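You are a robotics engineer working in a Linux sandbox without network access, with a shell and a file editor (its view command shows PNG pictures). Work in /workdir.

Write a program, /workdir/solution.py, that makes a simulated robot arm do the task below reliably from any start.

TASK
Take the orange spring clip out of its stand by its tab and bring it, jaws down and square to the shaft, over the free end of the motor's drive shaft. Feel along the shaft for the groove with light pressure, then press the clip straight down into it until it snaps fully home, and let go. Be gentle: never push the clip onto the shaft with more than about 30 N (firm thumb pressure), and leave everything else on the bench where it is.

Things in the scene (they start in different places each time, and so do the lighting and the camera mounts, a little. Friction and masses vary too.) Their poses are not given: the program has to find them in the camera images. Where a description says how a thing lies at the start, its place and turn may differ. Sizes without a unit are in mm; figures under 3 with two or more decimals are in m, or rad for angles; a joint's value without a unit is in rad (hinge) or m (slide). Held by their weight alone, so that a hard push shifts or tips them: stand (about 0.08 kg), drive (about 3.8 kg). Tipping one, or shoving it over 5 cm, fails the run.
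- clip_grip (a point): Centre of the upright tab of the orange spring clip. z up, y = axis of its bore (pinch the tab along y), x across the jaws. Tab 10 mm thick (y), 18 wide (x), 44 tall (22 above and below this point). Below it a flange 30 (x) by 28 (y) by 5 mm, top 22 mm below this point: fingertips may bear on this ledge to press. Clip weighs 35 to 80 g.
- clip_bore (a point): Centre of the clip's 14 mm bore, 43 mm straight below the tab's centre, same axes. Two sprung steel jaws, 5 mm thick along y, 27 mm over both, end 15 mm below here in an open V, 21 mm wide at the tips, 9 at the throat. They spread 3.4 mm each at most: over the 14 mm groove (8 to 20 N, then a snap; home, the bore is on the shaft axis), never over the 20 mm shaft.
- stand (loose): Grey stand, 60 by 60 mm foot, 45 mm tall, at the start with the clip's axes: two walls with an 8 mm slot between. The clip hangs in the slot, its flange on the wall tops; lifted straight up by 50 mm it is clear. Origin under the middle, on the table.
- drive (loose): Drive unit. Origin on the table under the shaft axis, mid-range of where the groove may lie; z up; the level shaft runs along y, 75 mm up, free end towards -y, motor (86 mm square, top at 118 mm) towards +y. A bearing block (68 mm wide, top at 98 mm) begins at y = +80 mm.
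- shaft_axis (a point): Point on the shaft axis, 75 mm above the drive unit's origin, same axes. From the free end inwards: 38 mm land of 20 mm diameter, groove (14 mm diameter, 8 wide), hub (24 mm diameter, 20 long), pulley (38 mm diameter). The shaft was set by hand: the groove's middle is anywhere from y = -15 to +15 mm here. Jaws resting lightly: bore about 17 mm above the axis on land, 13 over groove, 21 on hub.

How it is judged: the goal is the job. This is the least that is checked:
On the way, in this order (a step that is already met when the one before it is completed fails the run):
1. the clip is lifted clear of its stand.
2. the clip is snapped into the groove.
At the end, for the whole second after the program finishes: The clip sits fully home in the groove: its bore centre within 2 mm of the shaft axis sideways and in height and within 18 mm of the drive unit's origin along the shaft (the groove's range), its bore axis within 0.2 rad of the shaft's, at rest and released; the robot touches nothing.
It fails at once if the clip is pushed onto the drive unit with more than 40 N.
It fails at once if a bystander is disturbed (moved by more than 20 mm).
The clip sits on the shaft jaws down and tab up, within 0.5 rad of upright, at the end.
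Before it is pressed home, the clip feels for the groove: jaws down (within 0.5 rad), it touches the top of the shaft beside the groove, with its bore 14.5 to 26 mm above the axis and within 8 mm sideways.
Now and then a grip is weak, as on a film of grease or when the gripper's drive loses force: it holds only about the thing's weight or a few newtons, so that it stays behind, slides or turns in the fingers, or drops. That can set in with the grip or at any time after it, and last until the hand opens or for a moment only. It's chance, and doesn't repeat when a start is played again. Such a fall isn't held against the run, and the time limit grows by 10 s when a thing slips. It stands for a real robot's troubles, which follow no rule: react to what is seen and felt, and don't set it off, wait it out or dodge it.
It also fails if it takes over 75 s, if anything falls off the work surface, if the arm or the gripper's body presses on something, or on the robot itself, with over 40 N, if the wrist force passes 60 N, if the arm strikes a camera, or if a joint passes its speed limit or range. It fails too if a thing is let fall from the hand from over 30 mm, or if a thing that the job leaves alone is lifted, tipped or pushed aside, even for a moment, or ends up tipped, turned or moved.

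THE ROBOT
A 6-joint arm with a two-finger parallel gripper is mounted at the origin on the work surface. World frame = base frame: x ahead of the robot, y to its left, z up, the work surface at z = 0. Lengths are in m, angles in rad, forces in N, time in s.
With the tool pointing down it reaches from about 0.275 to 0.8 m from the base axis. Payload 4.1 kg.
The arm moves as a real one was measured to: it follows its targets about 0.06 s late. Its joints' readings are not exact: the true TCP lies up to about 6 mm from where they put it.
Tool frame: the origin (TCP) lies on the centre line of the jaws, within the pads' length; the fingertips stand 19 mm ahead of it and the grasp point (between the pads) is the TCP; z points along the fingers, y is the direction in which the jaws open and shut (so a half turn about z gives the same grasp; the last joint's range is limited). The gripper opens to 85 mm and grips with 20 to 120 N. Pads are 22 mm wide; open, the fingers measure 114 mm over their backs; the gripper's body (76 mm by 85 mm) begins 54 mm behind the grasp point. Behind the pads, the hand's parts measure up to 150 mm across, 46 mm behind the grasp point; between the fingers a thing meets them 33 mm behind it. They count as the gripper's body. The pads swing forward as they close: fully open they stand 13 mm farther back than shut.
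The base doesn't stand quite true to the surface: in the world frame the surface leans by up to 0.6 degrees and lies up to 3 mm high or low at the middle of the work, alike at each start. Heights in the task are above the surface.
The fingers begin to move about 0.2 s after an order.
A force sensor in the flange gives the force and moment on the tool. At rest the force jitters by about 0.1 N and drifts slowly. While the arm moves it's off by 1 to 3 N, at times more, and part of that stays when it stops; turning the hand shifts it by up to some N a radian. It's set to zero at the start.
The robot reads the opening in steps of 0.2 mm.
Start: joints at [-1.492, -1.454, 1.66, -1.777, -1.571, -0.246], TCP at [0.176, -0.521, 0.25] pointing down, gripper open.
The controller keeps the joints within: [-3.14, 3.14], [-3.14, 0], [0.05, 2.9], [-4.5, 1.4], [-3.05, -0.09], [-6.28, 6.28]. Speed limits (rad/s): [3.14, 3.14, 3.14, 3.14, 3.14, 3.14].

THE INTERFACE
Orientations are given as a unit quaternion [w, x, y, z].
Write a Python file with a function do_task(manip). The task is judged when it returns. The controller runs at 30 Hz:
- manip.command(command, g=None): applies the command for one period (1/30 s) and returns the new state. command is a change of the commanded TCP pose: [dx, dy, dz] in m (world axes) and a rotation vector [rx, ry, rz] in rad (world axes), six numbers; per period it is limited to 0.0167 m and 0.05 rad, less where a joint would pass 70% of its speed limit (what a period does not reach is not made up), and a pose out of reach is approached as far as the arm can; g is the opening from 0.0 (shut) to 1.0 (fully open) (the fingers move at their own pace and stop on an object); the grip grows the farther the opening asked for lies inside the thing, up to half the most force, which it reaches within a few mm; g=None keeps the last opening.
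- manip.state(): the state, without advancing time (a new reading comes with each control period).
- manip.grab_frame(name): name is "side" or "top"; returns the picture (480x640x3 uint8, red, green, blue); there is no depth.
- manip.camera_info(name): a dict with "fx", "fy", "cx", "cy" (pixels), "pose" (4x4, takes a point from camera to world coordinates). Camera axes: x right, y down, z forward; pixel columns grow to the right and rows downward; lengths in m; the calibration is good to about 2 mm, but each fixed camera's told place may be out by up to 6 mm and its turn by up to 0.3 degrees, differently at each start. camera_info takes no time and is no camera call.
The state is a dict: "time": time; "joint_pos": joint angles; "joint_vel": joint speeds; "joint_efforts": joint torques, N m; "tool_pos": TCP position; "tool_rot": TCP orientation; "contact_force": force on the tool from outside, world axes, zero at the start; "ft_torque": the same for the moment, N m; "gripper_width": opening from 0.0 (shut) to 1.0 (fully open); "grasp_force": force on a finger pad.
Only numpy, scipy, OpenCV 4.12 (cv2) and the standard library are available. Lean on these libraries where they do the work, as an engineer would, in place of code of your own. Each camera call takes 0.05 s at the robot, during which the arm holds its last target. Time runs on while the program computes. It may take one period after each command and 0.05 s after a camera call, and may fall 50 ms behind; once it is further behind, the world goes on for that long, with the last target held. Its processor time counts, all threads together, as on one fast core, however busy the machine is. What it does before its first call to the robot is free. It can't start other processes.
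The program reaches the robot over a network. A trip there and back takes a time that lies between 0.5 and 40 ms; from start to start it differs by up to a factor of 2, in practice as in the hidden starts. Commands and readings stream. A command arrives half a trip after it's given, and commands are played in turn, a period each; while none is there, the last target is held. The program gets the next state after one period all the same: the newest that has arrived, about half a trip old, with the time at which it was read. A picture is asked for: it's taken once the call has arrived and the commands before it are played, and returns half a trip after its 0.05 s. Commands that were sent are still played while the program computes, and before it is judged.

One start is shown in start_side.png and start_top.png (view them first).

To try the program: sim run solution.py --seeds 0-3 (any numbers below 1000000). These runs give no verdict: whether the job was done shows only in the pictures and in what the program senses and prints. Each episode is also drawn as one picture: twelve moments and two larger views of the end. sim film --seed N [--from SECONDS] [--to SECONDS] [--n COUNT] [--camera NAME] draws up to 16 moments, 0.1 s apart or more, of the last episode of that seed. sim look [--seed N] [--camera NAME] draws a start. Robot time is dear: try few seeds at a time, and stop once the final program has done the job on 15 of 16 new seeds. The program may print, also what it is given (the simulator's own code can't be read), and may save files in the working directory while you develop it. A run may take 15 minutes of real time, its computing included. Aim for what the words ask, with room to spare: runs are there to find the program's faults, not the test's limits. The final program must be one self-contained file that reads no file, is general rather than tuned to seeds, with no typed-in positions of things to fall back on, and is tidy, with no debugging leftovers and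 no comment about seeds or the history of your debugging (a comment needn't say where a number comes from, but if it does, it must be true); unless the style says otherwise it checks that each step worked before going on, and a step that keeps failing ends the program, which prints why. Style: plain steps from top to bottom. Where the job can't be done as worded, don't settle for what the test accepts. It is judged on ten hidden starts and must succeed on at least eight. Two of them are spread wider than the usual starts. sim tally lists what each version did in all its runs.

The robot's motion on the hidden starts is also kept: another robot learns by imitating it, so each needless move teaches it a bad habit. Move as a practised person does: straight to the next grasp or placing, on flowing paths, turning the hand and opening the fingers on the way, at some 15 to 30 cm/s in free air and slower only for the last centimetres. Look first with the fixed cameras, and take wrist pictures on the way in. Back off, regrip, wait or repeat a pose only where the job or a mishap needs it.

View /workdir/start_side.png

View /workdir/start_top.png

```bash
cd /workdir; ls -la; sim --help; sim run --help; sim look --help; sim film --help; python3 -V; nproc
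```

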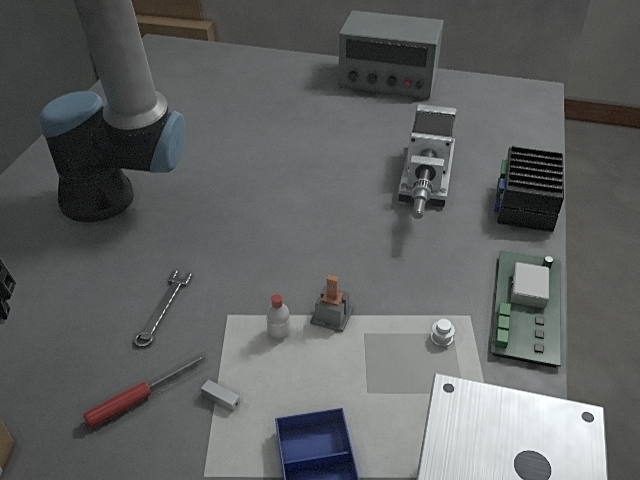

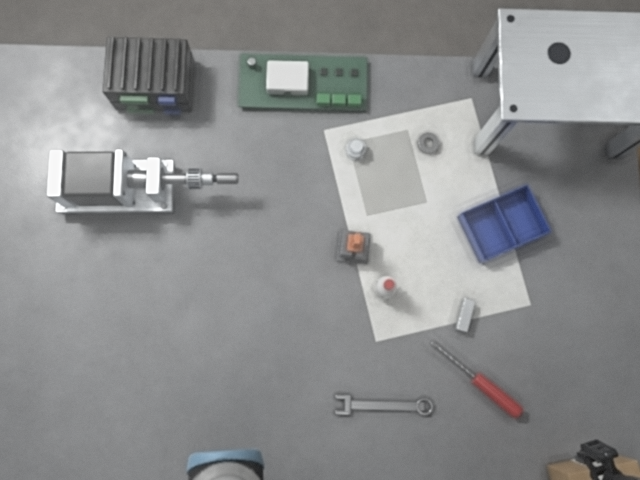

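```text
total 748
drwxr-xr-x  3 agent agent   4096 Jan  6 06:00 .
drwxr-xr-x 23 root  root    4096 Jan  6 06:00 ..
drwxr-xr-x  2 agent agent   4096 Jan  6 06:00 pics
-rw-r--r--  1 agent agent 407963 Jan  1  1970 start_side.png
-rw-r--r--  1 agent agent 343136 Jan  1  1970 start_top.png
usage: sim [-h] {run,look,film,tally} ...

positional arguments:
  {run,look,film,tally}

options:
  -h, --help            show this help message and exit
usage: sim run [-h] [--seeds SEEDS] [--film] program

positional arguments:
  program

options:
  -h, --help     show this help message and exit
  --seeds SEEDS
  --film
usage: sim look [-h] [--seed SEED] [--camera CAMERA]

options:
  -h, --help       show this help message and exit
  --seed SEED
  --camera CAMERA
usage: sim film [-h] [--seed SEED] [--from START] [--to STOP] [--n N]
                [--camera CAMERA]

options:
  -h, --help       show this help message and exit
  --seed SEED
  --from START
  --to STOP
  --n N
  --camera CAMERA
Python 3.13.15
4
```

```bash
cd /workdir; for s in 0 1 2; do sim look --seed $s; done; sim look --seed 3 --camera top; ls -la pics; sim tally
```

```text
picture: /workdir/pics/look_1.png
picture: /workdir/pics/look_2.png
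picture: /workdir/pics/look_3.png
picture: /workdir/pics/look_4.png
total 1536
drwxr-xr-x 2 agent agent   4096 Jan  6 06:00 .
drwxr-xr-x 3 agent agent   4096 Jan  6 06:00 ..
-rw-r--r-- 1 agent agent 409039 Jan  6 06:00 look_1.png
-rw-r--r-- 1 agent agent 399469 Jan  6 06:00 look_2.png
-rw-r--r-- 1 agent agent 400780 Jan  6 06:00 look_3.png
-rw-r--r-- 1 agent agent 351356 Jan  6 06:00 look_4.png
no runs yet
```

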